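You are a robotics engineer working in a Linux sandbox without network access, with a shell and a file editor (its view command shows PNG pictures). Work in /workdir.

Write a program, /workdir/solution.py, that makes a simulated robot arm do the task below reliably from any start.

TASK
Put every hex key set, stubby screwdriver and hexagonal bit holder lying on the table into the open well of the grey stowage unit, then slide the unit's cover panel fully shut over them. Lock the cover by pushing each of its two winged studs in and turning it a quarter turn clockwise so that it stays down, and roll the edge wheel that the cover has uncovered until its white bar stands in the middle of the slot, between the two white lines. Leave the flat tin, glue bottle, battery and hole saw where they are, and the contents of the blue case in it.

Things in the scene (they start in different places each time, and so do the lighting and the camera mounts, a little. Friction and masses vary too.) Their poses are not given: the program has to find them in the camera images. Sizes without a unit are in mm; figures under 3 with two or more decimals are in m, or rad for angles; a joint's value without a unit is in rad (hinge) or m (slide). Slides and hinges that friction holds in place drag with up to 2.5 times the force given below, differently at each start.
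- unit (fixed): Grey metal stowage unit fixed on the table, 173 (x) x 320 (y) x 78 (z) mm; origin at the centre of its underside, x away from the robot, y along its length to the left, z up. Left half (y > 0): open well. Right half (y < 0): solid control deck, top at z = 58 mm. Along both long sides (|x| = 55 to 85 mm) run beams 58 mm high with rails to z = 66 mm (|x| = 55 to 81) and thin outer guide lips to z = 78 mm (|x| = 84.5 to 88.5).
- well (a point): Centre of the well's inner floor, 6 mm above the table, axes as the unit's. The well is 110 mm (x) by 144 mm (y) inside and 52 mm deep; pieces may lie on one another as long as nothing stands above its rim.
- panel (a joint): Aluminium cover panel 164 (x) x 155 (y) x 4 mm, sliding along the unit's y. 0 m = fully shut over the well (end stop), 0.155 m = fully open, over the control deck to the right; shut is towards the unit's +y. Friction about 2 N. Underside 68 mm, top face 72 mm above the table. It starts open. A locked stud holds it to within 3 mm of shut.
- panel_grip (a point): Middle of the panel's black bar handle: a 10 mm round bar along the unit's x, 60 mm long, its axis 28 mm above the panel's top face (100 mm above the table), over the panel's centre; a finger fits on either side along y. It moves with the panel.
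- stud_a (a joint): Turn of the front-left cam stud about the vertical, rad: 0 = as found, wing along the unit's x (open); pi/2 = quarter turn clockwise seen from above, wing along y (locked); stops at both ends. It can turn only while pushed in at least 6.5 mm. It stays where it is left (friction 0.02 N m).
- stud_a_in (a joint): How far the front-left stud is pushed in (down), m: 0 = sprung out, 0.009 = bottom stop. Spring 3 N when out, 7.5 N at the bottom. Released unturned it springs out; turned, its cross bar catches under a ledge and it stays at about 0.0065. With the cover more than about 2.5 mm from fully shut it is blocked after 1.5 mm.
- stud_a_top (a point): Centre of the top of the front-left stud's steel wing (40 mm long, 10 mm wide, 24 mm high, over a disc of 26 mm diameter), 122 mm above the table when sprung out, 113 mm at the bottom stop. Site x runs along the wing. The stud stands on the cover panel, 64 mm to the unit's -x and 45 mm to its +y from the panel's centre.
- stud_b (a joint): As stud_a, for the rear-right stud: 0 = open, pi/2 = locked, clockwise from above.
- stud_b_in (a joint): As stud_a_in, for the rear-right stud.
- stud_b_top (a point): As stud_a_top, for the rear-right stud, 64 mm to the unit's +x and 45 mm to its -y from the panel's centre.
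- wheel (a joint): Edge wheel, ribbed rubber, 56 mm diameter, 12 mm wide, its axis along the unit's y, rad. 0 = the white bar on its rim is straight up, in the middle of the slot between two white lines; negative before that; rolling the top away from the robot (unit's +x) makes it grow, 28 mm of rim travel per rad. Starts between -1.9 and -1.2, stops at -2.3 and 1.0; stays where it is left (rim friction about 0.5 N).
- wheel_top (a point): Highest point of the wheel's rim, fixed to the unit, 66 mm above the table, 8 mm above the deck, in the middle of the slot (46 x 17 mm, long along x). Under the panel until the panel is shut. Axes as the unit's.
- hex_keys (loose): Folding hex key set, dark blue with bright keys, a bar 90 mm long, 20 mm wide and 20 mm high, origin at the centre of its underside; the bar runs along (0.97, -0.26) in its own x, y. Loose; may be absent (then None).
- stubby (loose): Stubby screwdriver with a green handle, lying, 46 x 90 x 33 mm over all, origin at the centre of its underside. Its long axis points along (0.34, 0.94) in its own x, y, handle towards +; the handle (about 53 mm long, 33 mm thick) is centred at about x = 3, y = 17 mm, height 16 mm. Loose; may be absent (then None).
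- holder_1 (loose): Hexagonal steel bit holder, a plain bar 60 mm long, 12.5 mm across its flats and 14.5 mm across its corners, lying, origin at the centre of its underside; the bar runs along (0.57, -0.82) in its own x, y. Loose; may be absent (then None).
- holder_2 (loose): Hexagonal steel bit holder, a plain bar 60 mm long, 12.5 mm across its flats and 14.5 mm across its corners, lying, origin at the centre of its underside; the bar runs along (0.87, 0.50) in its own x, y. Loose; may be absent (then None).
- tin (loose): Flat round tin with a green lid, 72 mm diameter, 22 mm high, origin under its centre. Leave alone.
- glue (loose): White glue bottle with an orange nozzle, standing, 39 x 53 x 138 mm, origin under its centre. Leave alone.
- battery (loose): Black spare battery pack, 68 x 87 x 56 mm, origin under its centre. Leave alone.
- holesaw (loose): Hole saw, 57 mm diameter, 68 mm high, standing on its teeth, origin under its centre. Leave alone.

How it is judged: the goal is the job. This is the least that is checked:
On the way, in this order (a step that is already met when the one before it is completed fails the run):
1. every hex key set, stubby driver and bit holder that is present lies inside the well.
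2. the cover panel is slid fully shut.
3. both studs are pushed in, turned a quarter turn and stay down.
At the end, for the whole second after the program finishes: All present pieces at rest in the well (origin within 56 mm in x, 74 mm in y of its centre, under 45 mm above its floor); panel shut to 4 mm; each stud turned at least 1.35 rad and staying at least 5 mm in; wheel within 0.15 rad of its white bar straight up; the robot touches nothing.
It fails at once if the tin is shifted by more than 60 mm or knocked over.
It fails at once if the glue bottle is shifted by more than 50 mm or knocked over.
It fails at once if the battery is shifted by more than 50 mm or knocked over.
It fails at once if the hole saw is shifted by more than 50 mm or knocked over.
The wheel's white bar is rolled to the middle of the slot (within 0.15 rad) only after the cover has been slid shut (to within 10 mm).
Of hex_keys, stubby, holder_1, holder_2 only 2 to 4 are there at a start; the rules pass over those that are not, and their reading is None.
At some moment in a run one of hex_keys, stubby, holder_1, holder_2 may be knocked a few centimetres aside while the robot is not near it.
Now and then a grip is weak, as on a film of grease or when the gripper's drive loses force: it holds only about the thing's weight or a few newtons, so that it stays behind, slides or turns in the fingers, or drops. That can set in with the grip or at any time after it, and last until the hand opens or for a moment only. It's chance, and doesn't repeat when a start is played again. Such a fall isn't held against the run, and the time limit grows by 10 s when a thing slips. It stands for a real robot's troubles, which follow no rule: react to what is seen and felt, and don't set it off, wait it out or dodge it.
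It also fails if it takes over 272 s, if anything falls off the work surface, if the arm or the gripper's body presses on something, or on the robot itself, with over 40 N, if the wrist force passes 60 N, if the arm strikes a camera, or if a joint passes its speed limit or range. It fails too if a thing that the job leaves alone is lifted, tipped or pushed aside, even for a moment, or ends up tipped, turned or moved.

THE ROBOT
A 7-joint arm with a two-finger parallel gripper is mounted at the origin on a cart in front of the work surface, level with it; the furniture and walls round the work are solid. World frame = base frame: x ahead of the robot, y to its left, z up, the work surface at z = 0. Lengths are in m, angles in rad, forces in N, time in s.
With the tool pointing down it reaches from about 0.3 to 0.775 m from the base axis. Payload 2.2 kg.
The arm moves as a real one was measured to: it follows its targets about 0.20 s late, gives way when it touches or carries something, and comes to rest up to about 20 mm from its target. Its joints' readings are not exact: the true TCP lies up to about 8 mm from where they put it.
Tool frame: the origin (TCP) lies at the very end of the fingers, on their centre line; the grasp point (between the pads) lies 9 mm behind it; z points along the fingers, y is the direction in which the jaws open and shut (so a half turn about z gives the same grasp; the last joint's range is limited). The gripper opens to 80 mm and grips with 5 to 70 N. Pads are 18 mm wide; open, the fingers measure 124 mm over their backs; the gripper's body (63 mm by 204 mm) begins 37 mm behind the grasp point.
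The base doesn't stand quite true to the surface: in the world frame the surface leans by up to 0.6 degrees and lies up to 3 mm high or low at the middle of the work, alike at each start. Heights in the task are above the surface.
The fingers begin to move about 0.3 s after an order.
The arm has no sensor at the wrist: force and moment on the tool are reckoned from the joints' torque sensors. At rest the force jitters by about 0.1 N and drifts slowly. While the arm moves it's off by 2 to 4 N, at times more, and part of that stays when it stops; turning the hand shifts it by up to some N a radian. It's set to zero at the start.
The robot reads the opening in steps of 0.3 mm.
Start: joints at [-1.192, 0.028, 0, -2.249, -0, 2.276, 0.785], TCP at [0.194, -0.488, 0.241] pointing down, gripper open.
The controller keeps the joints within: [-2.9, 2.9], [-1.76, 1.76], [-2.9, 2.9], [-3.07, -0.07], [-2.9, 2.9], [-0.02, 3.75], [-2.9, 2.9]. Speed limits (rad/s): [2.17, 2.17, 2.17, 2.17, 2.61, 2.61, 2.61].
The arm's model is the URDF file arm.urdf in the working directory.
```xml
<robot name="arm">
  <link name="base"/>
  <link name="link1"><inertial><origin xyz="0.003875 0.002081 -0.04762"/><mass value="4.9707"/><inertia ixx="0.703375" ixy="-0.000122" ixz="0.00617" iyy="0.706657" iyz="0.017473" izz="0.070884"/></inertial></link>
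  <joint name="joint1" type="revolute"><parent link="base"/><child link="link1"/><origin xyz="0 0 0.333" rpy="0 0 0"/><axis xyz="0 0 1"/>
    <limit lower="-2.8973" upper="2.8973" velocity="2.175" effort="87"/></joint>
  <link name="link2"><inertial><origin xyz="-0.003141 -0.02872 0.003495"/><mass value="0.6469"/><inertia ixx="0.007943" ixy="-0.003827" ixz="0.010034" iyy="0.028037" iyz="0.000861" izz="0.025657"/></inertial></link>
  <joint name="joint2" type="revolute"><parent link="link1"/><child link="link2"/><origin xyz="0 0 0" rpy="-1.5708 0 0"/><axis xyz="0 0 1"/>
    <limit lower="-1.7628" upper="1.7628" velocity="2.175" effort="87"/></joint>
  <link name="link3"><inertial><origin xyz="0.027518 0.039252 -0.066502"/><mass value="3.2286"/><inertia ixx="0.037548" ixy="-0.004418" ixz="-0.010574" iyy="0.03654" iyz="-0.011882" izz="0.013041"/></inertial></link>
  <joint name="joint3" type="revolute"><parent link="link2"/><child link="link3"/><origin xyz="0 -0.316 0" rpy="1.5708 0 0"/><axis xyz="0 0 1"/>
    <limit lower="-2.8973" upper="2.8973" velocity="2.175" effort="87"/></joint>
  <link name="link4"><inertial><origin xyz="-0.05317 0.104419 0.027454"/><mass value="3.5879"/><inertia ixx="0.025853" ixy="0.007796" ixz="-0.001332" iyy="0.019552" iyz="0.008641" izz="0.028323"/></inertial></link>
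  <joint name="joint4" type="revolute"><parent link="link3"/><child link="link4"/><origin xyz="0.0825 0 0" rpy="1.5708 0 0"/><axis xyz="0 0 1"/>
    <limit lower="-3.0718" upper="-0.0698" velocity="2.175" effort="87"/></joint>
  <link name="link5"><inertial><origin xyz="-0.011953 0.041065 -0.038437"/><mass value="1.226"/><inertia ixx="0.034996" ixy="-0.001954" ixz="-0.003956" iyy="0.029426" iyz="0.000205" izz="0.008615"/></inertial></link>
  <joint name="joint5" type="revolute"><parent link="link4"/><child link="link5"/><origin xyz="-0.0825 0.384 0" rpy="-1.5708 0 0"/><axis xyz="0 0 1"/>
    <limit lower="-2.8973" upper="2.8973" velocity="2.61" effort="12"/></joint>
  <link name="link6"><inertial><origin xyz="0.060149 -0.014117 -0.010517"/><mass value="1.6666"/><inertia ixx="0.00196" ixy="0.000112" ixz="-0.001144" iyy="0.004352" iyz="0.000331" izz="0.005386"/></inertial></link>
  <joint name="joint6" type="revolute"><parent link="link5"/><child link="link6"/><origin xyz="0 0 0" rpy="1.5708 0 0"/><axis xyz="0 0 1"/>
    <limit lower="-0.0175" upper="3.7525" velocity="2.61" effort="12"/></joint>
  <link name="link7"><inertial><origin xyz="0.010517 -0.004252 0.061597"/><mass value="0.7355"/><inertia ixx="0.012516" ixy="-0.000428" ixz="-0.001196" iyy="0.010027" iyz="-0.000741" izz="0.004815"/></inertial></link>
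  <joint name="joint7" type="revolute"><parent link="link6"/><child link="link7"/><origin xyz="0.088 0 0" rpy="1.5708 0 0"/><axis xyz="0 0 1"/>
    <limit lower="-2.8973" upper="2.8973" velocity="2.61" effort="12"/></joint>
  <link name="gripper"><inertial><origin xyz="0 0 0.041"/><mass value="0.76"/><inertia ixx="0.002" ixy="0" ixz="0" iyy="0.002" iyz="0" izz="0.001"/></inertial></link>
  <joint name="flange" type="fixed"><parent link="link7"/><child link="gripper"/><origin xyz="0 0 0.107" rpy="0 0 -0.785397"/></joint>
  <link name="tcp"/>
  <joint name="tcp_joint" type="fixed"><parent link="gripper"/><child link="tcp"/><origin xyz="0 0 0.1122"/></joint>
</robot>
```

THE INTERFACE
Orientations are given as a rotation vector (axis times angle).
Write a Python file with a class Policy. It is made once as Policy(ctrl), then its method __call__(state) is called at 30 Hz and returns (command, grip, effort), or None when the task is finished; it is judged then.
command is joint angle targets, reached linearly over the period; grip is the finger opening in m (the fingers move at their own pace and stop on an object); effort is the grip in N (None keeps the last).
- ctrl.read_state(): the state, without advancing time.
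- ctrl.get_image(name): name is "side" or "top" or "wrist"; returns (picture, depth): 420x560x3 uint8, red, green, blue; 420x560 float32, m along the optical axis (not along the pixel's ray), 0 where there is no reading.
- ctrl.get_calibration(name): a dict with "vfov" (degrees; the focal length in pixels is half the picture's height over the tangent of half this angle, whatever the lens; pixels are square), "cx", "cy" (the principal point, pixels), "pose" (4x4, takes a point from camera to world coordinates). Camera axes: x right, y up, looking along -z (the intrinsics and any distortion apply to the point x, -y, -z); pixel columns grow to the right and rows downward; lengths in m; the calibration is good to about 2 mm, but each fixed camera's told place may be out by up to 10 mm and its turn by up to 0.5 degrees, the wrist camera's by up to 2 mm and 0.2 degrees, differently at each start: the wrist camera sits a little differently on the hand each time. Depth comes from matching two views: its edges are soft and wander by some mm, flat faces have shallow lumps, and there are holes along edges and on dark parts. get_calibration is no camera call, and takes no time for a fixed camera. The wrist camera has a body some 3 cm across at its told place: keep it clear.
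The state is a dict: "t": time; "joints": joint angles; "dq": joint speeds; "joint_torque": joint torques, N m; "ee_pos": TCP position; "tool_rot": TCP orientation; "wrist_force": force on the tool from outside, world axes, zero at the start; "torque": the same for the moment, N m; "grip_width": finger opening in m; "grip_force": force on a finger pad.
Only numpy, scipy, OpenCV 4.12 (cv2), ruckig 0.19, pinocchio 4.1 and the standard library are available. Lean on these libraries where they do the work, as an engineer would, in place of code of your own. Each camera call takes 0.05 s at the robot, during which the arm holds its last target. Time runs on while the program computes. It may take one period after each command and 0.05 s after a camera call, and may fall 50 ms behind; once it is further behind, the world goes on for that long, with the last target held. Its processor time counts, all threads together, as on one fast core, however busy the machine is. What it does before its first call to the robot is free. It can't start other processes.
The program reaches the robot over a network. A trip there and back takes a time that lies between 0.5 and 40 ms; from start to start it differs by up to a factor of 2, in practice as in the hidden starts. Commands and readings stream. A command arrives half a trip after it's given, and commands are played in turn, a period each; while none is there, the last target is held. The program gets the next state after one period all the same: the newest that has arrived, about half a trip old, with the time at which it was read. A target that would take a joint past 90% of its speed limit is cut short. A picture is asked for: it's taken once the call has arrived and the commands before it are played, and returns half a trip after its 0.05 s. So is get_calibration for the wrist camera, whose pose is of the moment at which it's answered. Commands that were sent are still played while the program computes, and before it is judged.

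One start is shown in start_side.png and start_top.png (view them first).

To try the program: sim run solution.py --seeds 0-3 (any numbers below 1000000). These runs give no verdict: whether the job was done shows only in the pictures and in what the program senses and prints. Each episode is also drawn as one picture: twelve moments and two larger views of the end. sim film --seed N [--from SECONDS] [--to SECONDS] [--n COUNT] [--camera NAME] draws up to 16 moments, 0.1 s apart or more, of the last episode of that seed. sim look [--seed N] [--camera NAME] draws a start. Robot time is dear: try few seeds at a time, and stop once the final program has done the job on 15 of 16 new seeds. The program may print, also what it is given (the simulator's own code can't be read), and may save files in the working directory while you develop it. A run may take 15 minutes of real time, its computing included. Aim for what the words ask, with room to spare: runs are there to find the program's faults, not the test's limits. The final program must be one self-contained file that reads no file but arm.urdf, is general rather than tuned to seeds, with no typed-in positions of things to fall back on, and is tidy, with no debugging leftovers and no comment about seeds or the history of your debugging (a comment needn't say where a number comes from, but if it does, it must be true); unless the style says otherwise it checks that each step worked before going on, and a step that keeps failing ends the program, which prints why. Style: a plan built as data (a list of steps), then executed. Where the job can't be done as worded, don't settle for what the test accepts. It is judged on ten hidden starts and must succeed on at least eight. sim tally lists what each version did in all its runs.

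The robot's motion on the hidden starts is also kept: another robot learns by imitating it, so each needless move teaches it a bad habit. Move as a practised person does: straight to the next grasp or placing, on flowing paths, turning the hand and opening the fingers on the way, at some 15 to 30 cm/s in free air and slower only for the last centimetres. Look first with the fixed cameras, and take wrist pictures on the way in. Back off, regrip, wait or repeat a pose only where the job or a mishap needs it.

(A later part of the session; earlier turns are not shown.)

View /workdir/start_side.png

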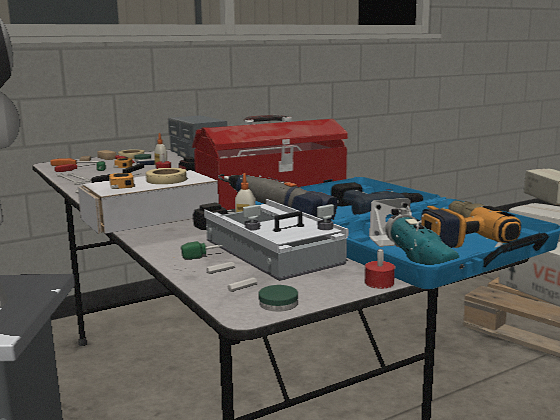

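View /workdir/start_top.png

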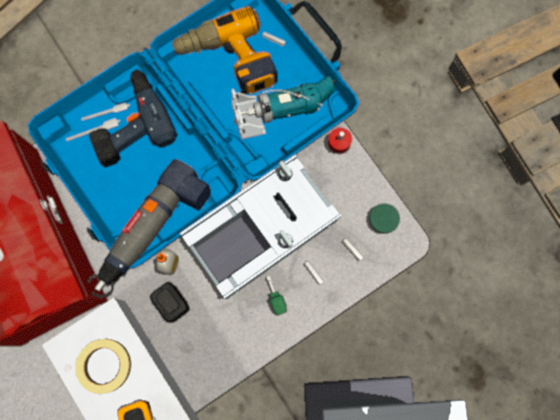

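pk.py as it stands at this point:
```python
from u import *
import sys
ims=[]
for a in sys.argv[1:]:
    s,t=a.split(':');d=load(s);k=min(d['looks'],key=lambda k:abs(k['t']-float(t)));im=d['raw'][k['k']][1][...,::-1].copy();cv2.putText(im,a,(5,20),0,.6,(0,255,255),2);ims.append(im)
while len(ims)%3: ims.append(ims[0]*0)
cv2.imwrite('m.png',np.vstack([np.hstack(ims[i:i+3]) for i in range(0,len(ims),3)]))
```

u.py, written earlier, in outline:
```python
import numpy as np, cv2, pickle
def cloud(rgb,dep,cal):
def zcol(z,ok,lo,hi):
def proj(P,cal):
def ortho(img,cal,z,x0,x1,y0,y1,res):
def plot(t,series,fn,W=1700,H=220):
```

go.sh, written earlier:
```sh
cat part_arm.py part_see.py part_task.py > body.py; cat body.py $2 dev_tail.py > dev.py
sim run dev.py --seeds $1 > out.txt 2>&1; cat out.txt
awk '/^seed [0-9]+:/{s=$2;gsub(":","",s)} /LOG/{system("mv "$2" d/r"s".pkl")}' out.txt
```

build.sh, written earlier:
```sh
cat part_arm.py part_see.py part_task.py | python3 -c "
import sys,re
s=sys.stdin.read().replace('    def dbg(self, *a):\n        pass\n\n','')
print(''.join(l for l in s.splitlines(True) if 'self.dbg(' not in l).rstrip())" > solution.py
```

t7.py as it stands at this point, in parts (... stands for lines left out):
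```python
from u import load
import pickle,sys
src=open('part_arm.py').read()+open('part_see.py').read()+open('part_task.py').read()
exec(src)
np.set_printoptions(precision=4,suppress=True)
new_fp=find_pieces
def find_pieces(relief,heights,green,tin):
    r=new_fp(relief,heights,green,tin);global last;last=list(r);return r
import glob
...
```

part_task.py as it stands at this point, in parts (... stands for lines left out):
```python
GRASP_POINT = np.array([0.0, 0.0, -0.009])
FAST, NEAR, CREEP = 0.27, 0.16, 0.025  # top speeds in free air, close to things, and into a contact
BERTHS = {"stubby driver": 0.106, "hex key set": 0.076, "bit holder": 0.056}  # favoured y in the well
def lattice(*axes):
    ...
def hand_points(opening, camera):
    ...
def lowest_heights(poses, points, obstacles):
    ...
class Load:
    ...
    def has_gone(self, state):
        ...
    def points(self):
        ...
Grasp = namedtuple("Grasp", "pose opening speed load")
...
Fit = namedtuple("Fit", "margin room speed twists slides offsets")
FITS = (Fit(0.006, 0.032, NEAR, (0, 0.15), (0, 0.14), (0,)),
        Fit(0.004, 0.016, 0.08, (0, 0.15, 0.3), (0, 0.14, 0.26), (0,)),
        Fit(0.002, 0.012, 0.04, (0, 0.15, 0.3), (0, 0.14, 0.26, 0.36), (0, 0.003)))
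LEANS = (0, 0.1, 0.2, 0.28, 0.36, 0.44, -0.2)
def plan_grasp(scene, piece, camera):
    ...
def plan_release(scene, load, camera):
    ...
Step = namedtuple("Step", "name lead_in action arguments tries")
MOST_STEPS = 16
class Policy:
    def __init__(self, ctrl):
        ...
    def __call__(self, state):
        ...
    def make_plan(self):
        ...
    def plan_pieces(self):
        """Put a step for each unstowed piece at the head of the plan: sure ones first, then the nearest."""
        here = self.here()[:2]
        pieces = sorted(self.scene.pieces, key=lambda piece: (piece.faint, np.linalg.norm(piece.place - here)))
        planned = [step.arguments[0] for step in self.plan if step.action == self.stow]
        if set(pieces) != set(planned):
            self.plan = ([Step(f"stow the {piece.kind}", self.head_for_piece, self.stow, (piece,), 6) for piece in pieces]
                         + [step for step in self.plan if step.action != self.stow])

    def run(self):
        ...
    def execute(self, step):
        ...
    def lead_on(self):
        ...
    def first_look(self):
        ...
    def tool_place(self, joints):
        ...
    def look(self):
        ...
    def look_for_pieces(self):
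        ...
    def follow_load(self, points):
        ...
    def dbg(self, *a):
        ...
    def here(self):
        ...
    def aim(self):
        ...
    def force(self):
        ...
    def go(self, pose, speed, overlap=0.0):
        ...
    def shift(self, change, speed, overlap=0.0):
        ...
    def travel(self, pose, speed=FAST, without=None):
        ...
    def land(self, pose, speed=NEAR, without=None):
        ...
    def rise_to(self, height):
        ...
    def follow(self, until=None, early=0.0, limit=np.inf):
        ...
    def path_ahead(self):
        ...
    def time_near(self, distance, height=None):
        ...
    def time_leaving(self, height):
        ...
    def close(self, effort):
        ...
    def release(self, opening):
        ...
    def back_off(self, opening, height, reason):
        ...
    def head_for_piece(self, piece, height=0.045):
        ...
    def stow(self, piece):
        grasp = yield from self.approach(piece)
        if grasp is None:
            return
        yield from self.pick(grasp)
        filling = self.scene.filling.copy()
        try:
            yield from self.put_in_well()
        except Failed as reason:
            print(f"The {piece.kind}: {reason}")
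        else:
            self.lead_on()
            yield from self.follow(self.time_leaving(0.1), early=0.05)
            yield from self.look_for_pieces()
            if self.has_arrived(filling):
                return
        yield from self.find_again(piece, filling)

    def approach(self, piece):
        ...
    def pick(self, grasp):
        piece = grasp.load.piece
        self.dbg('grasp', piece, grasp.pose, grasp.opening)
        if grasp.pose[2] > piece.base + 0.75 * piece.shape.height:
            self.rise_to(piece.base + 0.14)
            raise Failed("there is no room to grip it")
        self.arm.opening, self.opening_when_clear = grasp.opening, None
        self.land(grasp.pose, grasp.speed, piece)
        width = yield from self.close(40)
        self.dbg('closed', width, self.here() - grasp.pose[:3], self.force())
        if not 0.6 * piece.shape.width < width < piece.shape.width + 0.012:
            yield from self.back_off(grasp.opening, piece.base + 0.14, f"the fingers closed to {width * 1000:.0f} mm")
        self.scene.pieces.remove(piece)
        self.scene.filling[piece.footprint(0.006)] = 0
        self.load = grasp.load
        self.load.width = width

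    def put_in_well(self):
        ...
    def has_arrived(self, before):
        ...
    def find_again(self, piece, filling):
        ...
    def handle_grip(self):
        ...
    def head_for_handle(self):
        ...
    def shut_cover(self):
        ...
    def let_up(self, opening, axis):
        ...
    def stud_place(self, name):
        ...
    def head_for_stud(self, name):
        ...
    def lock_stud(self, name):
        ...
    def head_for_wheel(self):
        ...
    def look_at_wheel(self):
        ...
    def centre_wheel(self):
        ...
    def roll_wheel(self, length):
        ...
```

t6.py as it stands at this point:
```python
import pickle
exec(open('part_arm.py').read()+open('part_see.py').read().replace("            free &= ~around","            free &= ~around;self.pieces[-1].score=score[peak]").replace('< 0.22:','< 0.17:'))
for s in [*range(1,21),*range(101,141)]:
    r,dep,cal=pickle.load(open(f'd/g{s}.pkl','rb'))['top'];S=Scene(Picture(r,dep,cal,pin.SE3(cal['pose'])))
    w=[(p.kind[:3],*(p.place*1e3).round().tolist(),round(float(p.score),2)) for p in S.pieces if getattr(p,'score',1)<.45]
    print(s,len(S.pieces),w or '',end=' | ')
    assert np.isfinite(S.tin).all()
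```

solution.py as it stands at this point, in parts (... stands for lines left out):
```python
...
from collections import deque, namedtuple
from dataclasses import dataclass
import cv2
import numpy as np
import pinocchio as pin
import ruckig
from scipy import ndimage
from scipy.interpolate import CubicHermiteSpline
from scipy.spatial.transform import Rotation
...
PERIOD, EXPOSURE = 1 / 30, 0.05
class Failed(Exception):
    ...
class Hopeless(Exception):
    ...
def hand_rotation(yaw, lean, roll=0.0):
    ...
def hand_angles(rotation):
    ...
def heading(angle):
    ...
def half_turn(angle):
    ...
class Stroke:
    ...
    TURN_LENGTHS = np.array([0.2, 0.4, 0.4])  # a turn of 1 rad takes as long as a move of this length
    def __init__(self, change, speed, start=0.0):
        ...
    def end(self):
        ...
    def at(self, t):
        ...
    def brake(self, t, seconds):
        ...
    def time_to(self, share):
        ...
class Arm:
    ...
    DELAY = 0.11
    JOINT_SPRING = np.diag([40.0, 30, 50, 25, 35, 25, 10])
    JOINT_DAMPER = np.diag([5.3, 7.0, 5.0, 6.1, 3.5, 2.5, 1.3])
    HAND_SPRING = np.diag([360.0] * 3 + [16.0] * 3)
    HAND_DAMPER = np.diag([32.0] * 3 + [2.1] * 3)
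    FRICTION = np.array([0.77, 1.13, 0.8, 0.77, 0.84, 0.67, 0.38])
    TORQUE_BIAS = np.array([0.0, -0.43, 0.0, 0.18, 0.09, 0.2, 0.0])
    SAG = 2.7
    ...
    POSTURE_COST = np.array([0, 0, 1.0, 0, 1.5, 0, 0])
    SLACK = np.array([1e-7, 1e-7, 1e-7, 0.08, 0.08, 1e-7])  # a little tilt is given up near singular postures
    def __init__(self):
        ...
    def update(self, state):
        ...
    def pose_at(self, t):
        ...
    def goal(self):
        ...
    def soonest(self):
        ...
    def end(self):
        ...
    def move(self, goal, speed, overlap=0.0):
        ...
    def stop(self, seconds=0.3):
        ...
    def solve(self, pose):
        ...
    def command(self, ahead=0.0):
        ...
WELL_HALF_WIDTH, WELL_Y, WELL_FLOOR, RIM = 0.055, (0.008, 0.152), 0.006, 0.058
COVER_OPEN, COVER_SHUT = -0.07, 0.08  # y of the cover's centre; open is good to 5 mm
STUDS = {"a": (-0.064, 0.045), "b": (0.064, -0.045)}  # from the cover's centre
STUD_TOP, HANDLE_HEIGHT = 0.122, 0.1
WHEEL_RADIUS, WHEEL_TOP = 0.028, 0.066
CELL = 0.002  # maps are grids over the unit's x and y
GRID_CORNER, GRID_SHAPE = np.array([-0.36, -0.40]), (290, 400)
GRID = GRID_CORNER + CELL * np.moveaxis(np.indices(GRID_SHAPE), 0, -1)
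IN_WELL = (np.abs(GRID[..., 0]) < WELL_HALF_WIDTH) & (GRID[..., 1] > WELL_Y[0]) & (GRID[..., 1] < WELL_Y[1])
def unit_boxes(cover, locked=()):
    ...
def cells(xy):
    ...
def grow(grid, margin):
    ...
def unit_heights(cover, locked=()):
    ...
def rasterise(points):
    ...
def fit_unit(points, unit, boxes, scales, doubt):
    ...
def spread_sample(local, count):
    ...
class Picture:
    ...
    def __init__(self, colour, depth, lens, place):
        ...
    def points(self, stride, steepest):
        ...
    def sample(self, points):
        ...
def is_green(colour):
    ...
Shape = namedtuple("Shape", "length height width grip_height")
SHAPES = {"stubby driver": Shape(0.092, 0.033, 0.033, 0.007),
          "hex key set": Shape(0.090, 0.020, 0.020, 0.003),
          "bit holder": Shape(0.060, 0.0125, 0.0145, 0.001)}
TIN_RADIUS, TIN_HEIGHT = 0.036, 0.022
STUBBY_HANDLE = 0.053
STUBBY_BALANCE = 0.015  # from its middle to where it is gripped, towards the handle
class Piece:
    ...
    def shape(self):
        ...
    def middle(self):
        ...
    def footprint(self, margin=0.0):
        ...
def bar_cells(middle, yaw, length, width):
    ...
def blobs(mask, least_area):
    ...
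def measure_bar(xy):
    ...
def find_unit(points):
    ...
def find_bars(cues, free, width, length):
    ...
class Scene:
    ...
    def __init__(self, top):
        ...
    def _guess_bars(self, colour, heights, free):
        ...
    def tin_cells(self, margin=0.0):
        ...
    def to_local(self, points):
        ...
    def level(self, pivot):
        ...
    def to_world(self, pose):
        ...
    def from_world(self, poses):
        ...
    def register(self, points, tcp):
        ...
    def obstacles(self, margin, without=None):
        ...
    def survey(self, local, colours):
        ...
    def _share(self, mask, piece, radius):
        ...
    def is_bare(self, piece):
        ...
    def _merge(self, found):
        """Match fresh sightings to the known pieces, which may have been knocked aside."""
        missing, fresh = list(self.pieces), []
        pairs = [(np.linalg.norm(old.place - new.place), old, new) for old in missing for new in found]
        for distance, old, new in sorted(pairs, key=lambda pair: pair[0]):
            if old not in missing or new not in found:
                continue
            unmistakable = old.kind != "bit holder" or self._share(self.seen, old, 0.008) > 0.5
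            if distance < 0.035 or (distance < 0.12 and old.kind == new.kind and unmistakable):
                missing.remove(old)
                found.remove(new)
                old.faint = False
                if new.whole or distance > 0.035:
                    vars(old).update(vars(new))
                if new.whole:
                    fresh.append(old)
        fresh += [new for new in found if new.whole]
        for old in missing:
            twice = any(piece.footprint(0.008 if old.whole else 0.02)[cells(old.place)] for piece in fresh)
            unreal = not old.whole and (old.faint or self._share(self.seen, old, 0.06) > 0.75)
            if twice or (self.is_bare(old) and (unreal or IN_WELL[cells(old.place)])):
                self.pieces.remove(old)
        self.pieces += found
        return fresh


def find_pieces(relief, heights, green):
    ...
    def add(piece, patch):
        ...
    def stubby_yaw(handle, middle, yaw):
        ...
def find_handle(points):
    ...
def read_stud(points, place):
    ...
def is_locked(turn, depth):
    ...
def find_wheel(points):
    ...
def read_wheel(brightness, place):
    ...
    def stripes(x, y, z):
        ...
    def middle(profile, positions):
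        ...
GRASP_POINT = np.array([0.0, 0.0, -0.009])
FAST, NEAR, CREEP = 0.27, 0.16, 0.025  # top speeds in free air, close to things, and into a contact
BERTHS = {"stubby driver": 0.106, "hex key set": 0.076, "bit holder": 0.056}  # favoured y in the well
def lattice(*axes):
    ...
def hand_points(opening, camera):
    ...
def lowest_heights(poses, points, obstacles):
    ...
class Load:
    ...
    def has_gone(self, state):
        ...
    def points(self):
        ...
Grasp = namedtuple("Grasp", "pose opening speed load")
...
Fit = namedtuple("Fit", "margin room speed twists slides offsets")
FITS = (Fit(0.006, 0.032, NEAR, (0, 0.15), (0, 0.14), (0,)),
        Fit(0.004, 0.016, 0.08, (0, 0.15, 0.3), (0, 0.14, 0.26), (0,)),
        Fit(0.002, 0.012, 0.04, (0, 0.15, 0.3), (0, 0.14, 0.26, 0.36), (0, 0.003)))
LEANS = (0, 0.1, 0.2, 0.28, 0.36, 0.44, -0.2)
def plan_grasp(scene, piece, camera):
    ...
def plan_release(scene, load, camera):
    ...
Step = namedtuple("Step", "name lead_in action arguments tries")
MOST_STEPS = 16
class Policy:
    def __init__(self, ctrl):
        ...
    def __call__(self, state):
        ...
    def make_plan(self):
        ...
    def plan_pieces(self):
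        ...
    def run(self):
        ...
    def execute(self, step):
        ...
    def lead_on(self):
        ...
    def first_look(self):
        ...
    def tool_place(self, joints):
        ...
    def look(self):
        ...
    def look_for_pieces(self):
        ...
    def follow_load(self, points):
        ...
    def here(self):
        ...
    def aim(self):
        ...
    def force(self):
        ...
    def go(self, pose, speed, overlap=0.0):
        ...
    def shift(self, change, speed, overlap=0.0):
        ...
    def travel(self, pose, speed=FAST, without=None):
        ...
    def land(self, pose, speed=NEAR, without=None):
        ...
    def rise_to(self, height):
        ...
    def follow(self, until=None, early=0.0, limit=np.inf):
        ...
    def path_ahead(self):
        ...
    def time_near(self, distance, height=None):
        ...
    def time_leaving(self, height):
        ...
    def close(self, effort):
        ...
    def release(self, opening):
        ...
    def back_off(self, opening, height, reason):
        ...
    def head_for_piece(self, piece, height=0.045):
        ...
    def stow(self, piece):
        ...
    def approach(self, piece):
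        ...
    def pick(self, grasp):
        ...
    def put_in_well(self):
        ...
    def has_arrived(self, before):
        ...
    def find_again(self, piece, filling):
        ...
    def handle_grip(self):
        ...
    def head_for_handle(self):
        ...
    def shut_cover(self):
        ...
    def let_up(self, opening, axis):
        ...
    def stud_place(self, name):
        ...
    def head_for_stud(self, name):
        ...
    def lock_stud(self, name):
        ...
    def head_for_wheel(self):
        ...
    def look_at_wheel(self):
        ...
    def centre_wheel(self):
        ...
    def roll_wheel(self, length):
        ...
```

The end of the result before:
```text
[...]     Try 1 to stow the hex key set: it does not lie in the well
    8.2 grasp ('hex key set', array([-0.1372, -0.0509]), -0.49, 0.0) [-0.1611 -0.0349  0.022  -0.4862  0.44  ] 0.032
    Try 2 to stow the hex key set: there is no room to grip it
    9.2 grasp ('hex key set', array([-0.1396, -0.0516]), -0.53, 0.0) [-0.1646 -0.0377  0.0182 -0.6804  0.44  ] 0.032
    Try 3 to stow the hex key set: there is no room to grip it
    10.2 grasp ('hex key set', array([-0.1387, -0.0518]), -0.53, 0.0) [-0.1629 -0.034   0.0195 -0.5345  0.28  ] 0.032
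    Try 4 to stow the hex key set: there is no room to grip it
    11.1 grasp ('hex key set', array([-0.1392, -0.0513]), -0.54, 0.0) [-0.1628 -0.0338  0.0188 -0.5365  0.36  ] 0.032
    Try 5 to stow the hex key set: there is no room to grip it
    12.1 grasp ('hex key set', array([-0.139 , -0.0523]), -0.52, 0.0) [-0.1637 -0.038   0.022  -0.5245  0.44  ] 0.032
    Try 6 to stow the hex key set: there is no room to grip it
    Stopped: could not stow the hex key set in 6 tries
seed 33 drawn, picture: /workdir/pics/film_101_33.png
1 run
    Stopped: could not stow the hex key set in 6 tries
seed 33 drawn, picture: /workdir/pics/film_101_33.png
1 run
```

```bash
cd /workdir && cp d/r33.pkl d/r33b.pkl; python3 pk.py 33:3.5 33:7.2 33:12.1
```

View /workdir/m.png

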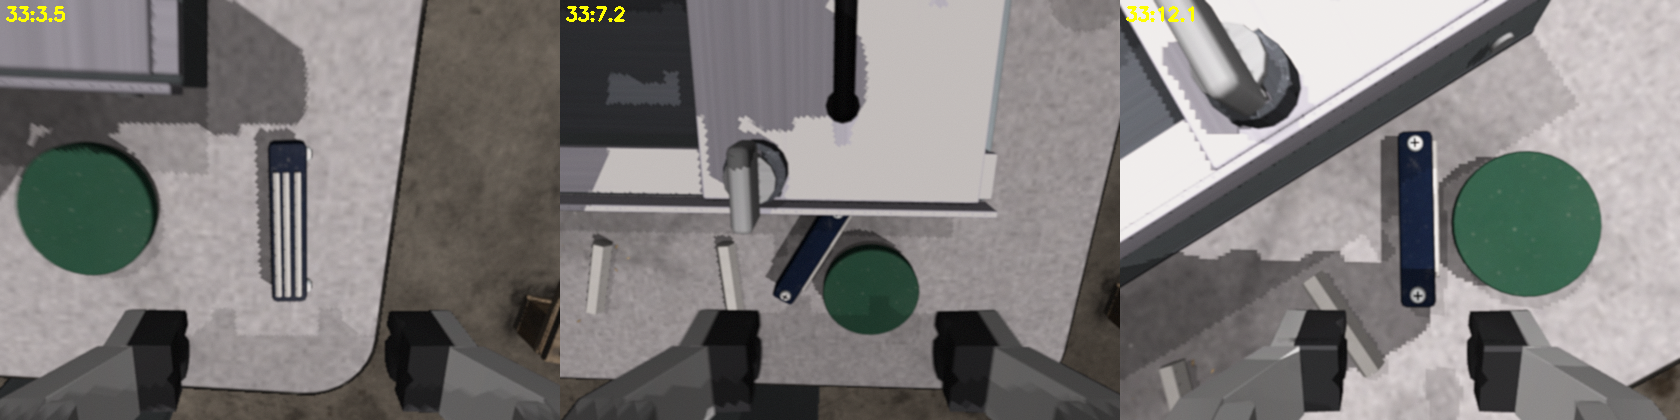

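```bash
cd /workdir && export OMP_NUM_THREADS=1 OPENBLAS_NUM_THREADS=1; cat >> t7.py <<'E'
M=pin.SE3(k['mount'])
S.pieces=[Piece(**p) for p in k['pieces']];print(S.tin,[(p.kind,p.place,p.yaw,p.whole) for p in S.pieces])
h=[p for p in S.pieces if p.kind[0]=='h'][0]
import time
def tr(n):
    t=time.time();g=plan_grasp(S,h,M);print(n,g.pose,g.opening,round(time.time()-t,3))
tr('as is')
F0=FITS
FITS=F0[:2]+(Fit(0.002,0.012,0.04,(0,.15,.3),(0,.14,.26,.36,.43),(0,.003)),);tr('tip')
S.pieces=[h];tr('tip alone');FITS=F0;tr('alone')
E
python3 t7.py 33b | tail -6
```

```text
33b 8 looks
[-0.1683 -0.0957] [('stubby driver', array([-0.1849,  0.2238]), np.float64(-0.152350698047945), False), ('bit holder', array([-0.1646,  0.1169]), np.float64(-0.2710541925060568), np.True_), ('bit holder', array([-0.166 ,  0.0113]), np.float64(0.07609724953861585), np.True_), ('hex key set', array([-0.139 , -0.0523]), np.float64(-0.5244928716287784), np.True_)]
as is [-0.1637 -0.038   0.022  -0.5245  0.44  ] 0.032 0.027
tip [-0.1692 -0.0348  0.0182 -0.5245  0.44  ] 0.032 0.028
tip alone [-0.1692 -0.0348  0.0182 -0.5245  0.44  ] 0.032 0.031
alone [-0.1637 -0.038   0.022  -0.5245  0.44  ] 0.032 0.024
```

```bash
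cd /workdir && python3 - <<'E'
def rep(f,a,b):
    s=open(f).read(); assert s.count(a)==1,(a,s.count(a)); open(f,'w').write(s.replace(a,b))
T='part_task.py'
rep(T,"""        self.at_pick = {}""","""        self.put_off = set()  # pieces that were hemmed in, to be stowed after the others
        self.at_pick = {}""")
rep(T,"""        pieces = sorted(self.scene.pieces, key=lambda piece: (piece.faint, np.linalg.norm(piece.place - here)))
""","""        pieces = sorted(self.scene.pieces,
                        key=lambda piece: (piece in self.put_off, piece.faint, np.linalg.norm(piece.place - here)))
""")
rep(T,"""        if grasp.pose[2] > piece.base + 0.75 * piece.shape.height:
            self.rise_to(piece.base + 0.14)
            raise Failed("there is no room to grip it")
""","")
rep(T,"""            return
        yield from self.pick(grasp)
""","""            return
        if grasp.pose[2] > piece.base + 0.75 * piece.shape.height:
            if piece in self.put_off or len(self.scene.pieces) == 1:
                self.rise_to(piece.base + 0.14)
                raise Failed("there is no room to grip it")
            print(f"The {piece.kind} is hemmed in, so the others go first.")
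            self.put_off.add(piece)
            return
        yield from self.pick(grasp)
""")
E
cat > inj3.py <<'E'

_P0=Policy
_pg=plan_grasp
def plan_grasp(scene,piece,camera):
    g=_pg(scene,piece,camera)
    if piece.kind[0]=='h' and piece.whole and len(scene.pieces)>1: g.pose[2]=.018
    return g
class Policy(_P0):
    def __init__(s,c): super().__init__(c);s.until=None
    def __call__(s,st):
        r=super().__call__(st)
        if r is None: return r
        if s.load and s.load.piece.kind[0]=='h' and s.until is None and s.here()[2]>.062: s.until=st['t']+.12;s.w=st['grip_width']+.006;print('INJECT')
        if s.until and st['t']<s.until: return r[0],s.w,r[2]
        return r
E
sh go.sh 33 inj3.py | cut -c1-200 | grep -v "load tip\|release"
```

```text
seed 33: ran (50.33 s, 0.23 s of it while the program computed)
  peaks (forces smoothed over 0.04 s; joint_speed as a share of its limit): {'wrist_N': 22.14, 'joint_speed': 0.59}
  printed:
    LOG d/r_179921946745694.pkl
    top [('stu', -185, 224, 0), ('hex', -129, -202, 0), ('bit', -161, 111, 0), ('bit', -166, 9, 0)]
    The hex key set is hemmed in, so the others go first.
    4.8 grasp ('bit holder', array([-0.1661,  0.0149]), 0.06, 0.0) [-0.1652  0.0149  0.0024  0.0559  0.1   ] 0.0465
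    6.0 closed 0.0128 [ 0.0003  0.0002 -0.0004] [-2.2363 -1.8561 -1.1988]
    9.3 new area 836
    9.9 grasp ('bit holder', array([-0.1672,  0.1121]), -0.25, 0.0) [-0.1664  0.1118  0.0024 -0.2534  0.1   ] 0.0465
    11.2 closed 0.0128 [ 0.0001 -0.0003  0.0001] [-2.4599 -1.0186 -0.016 ]
    14.5 new area 744
    15.2 look again ('bit holder', array([-0.1395,  0.2168]), -0.0, 0.0)
    16.9 grasp ('stubby driver', array([-0.1809,  0.224 ]), -0.22, 0.0) [-0.1809  0.224   0.007  -0.22    0.    ] 0.065
    18.1 closed 0.032 [ 0.0002 -0.0001 -0.0001] [-1.5591 -1.1309  1.1122]
    21.0 new area 1588
    22.4 grasp ('hex key set', array([-0.154, -0.204]), 0.05, 0.0) [-0.154  -0.204   0.003   0.0477  0.    ] 0.052
    23.6 closed 0.0196 [-0.0003 -0.0001  0.    ] [-2.6829 -1.9171 -0.0789]
    INJECT
    The hex key set: it slipped out of the fingers
    Try 1 to stow the hex key set: it does not lie in the well
    26.9 grasp ('hex key set', array([-0.217, -0.015]), -0.59, 0.0) [-0.217  -0.015   0.003  -0.5902  0.    ] 0.052
    28.1 closed 0.0196 [ 0.0003 -0.0005  0.0002] [-1.8897 -0.3273  0.8921]
    31.2 new area 2596
    32.6 handle 0.0095 [-0.0003 -0.068   0.0917] -0.0668
    34.3 slid 0.1535 -8.079 0.4733
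    35.9 stud a [0.0021 0.0016] 0.0143 -0.0 cover 0.08
    37.4 pushed 0.0098 0.0086 [-0.2435 -2.0828  7.6716]
    39.0 turned 0.0097 [-10.4728  -2.2706  19.8543] [-1.7149  1.5591  0.0243] 0.0098
    40.1 stud a 1.5631 0.0065
    41.4 stud b [ 0.002  -0.0013] -0.0063 -0.0 cover 0.08
    42.9 pushed 0.0098 0.0097 [-6.5201 -2.0421 16.9214]
    44.5 turned 0.0098 [-10.0136  -1.0611  17.2167] [-1.0914  1.7064  0.0243] 0.0098
    45.6 stud b 1.5662 0.0065
    46.2 wheel [-0.0007 -0.08  ] None
    47.2 on wheel [-0.0215 -0.0797  0.0648] [-1.7131  0.4892  4.1709]
    48.2 rolled [ 0.0185 -0.0795  0.0666] [-0.2673  0.5053  4.106 ]
    49.0 wheel [ 0.0001 -0.081 ] 0.0348
    Done.
seed 33 drawn, picture: /workdir/pics/film_102_33.png
1 run
```

```bash
cd /workdir && python3 - <<'E'
from u import *
d=load(33)
for k in d['looks']:
    if 'pieces' in k and k['t']<18: print(round(k['t'],1),[(p['kind'][:3],(p['place']*1e3).round().tolist(),round(float(p['yaw']),2),bool(p['whole'])) for p in k['pieces']])
E
python3 pk.py 33:9.9 33:15.2 33:16.9
```

View /workdir/m.png

```text
2.8 [('stu', [-185.0, 224.0], -0.15, False), ('hex', [-154.0, -204.0], 0.07, True), ('bit', [-161.0, 111.0], -0.26, False), ('bit', [-166.0, 9.0], 0.0, False)]
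3.5 [('stu', [-185.0, 224.0], -0.15, False), ('hex', [-155.0, -205.0], 0.06, True), ('bit', [-161.0, 111.0], -0.26, False), ('bit', [-166.0, 9.0], 0.0, False)]
4.8 [('stu', [-185.0, 224.0], -0.15, False), ('hex', [-155.0, -205.0], 0.06, True), ('bit', [-161.0, 111.0], -0.26, False), ('bit', [-166.0, 15.0], 0.06, True)]
7.3 [('stu', [-185.0, 224.0], -0.15, False), ('hex', [-155.0, -205.0], 0.06, True), ('bit', [-161.0, 111.0], -0.26, False)]
9.3 [('stu', [-185.0, 224.0], -0.15, False), ('hex', [-155.0, -205.0], 0.06, True), ('bit', [-161.0, 111.0], -0.26, False)]
9.9 [('stu', [-185.0, 224.0], -0.15, False), ('hex', [-155.0, -205.0], 0.06, True), ('bit', [-167.0, 112.0], -0.25, True), ('bit', [-140.0, 217.0], -0.0, False)]
12.5 [('stu', [-185.0, 224.0], -0.15, False), ('hex', [-155.0, -205.0], 0.06, True), ('bit', [-140.0, 217.0], -0.0, False)]
14.5 [('stu', [-185.0, 224.0], -0.15, False), ('hex', [-155.0, -205.0], 0.06, True), ('bit', [-140.0, 217.0], -0.0, False)]
15.2 [('stu', [-185.0, 224.0], -0.15, False), ('hex', [-155.0, -205.0], 0.06, True), ('bit', [-140.0, 217.0], -0.0, False)]
16.4 [('stu', [-180.0, 223.0], -0.21, True), ('hex', [-155.0, -205.0], 0.06, True)]
16.9 [('stu', [-181.0, 224.0], -0.22, True), ('hex', [-155.0, -205.0], 0.06, True)]
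```

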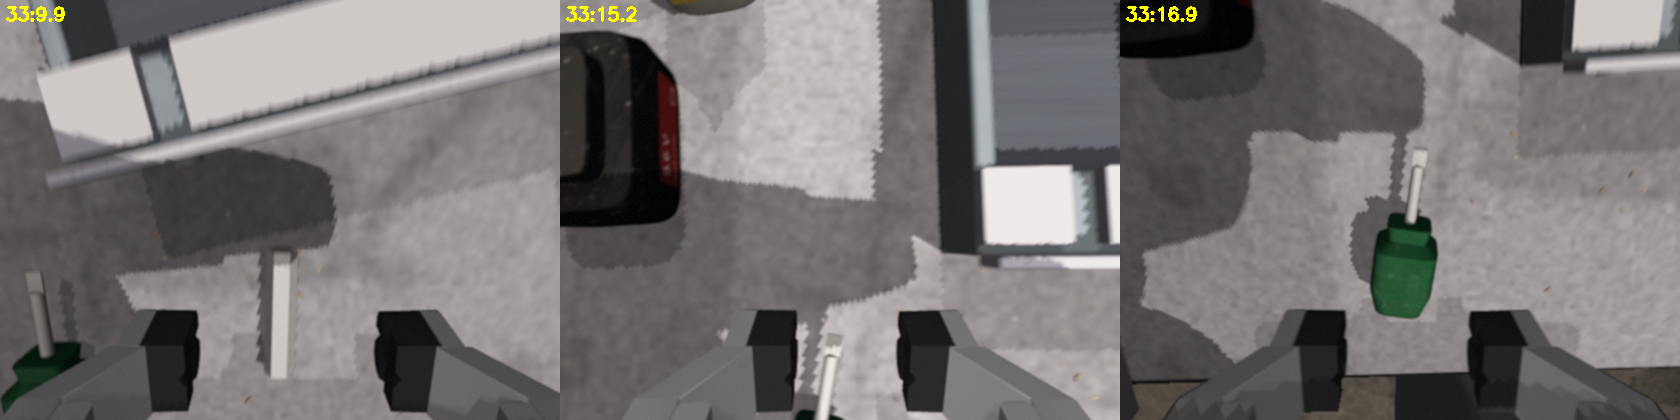

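```bash
cd /workdir && python3 - <<'E'
def rep(f,a,b):
    s=open(f).read(); assert s.count(a)==1,(a,s.count(a)); open(f,'w').write(s.replace(a,b))
rep('part_see.py',"""        self.pieces += found
""","""        # A glimpse in line with a known piece, such as the driver's blade, is a part of that piece.
        lines = [bar_cells(old.place, old.yaw, 1.5 * old.shape.length, 0.04) for old in self.pieces if not old.faint]
        self.pieces += [new for new in found if new.whole or not any(line[cells(new.place)] for line in lines)]
""")
E
sh build.sh; awk 'length>120{print FILENAME": "FNR": "length}' solution.py; python3 -m pyflakes solution.py 2>&1|head -5; grep -n -i "dbg\|seed\|pickle" solution.py; md5sum solution.py; sed -n '/    def stow/,/    def put_in_well/p' solution.py
sim run solution.py --seeds 300-303
```

```text
a35e9f9b336de8af0f6cd437bba21a1d  solution.py
    def stow(self, piece):
        grasp = yield from self.approach(piece)
        if grasp is None:
            if piece in self.at_pick:  # it has been in the hand, so it must be somewhere
                yield from self.find_again(piece)
            return
        if grasp.pose[2] > piece.base + 0.75 * piece.shape.height:
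            if piece in self.put_off or len(self.scene.pieces) == 1:
                self.rise_to(piece.base + 0.14)
                raise Failed("there is no room to grip it")
            print(f"The {piece.kind} is hemmed in, so the others go first.")
            self.put_off.add(piece)
            return
        yield from self.pick(grasp)
        self.at_pick[piece] = [other for other in self.scene.pieces if not other.faint], self.scene.filling.copy()
        try:
            yield from self.put_in_well()
        except Failed as reason:
            print(f"The {piece.kind}: {reason}")
        else:
            self.lead_on()
            yield from self.follow(self.time_leaving(0.1), early=0.05)
            yield from self.look_for_pieces()
            if self.has_arrived(piece):
                return
        yield from self.find_again(piece)

    def approach(self, piece):
        """Come down towards a piece, looking on the way. Gives its grasp, or None if it is not there."""
        if np.linalg.norm(self.here()[:2] - piece.place) > 0.42:
            self.head_for_piece(piece, 0.17)
            yield from self.follow(self.time_near(0.05))
            yield from self.look_for_pieces()
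        if piece not in self.scene.pieces:
            return None
        self.head_for_piece(piece)
        yield from self.follow(self.time_near(0.03, piece.base + 0.14))
        for height in (0.14, 0.23, 0.14, None):
            if piece in (yield from self.look_for_pieces()):
                return plan_grasp(self.scene, piece, self.mount)
            if piece not in self.scene.pieces:
                return None
            if height:
                self.arm.stop()
                self.travel(np.r_[piece.place, piece.base + height, 0, 0])
                yield from self.follow(early=0.25)
        if piece.whole and not self.scene.is_bare(piece):
            raise Failed("it cannot be made out")
        print(f"No {piece.kind} lies where one seemed to be, nor near there.")
        self.scene.pieces.remove(piece)
        return None

    def pick(self, grasp):
        piece = grasp.load.piece
        self.arm.opening, self.opening_when_clear = grasp.opening, None
        self.land(grasp.pose, grasp.speed, piece)
        width = yield from self.close(40)
        if not 0.6 * piece.shape.width < width < piece.shape.width + 0.012:
            yield from self.back_off(grasp.opening, piece.base + 0.14, f"the fingers closed to {width * 1000:.0f} mm")
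        self.scene.pieces.remove(piece)
        self.scene.filling[piece.footprint(0.006)] = 0
        self.load = grasp.load
        self.load.width = width

    def put_in_well(self):
seed 300: ran (47.45 s, 0.42 s of it while the program computed)
  peaks (forces smoothed over 0.04 s; joint_speed as a share of its limit): {'wrist_N': 17.24, 'joint_speed': 0.67}
  printed:
    Done.
seed 301: ran (48.33 s, 0.55 s of it while the program computed)
  peaks (forces smoothed over 0.04 s; joint_speed as a share of its limit): {'wrist_N': 18.94, 'joint_speed': 0.63}
  printed:
    The stubby driver: it slipped out of the fingers
    Try 1 to stow the stubby driver: it does not lie in the well
    Done.
seed 302: ran (44.99 s, 0.44 s of it while the program computed)
  peaks (forces smoothed over 0.04 s; joint_speed as a share of its limit): {'wrist_N': 15.34, 'joint_speed': 0.65}
  printed:
    Done.
seed 303: ran (45.06 s, 0.47 s of it while the program computed)
  peaks (forces smoothed over 0.04 s; joint_speed as a share of its limit): {'wrist_N': 22.17, 'joint_speed': 0.59}
  printed:
    Done.
seed 300 drawn, picture: /workdir/pics/film_106_300.png
seed 301 drawn, picture: /workdir/pics/film_106_301.png
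seed 302 drawn, picture: /workdir/pics/film_106_302.png
seed 303 drawn, picture: /workdir/pics/film_106_303.png
4 run
```

View /workdir/pics/film_106_300.png

View /workdir/pics/film_106_301.png

View /workdir/pics/film_106_302.png

View /workdir/pics/film_106_303.png

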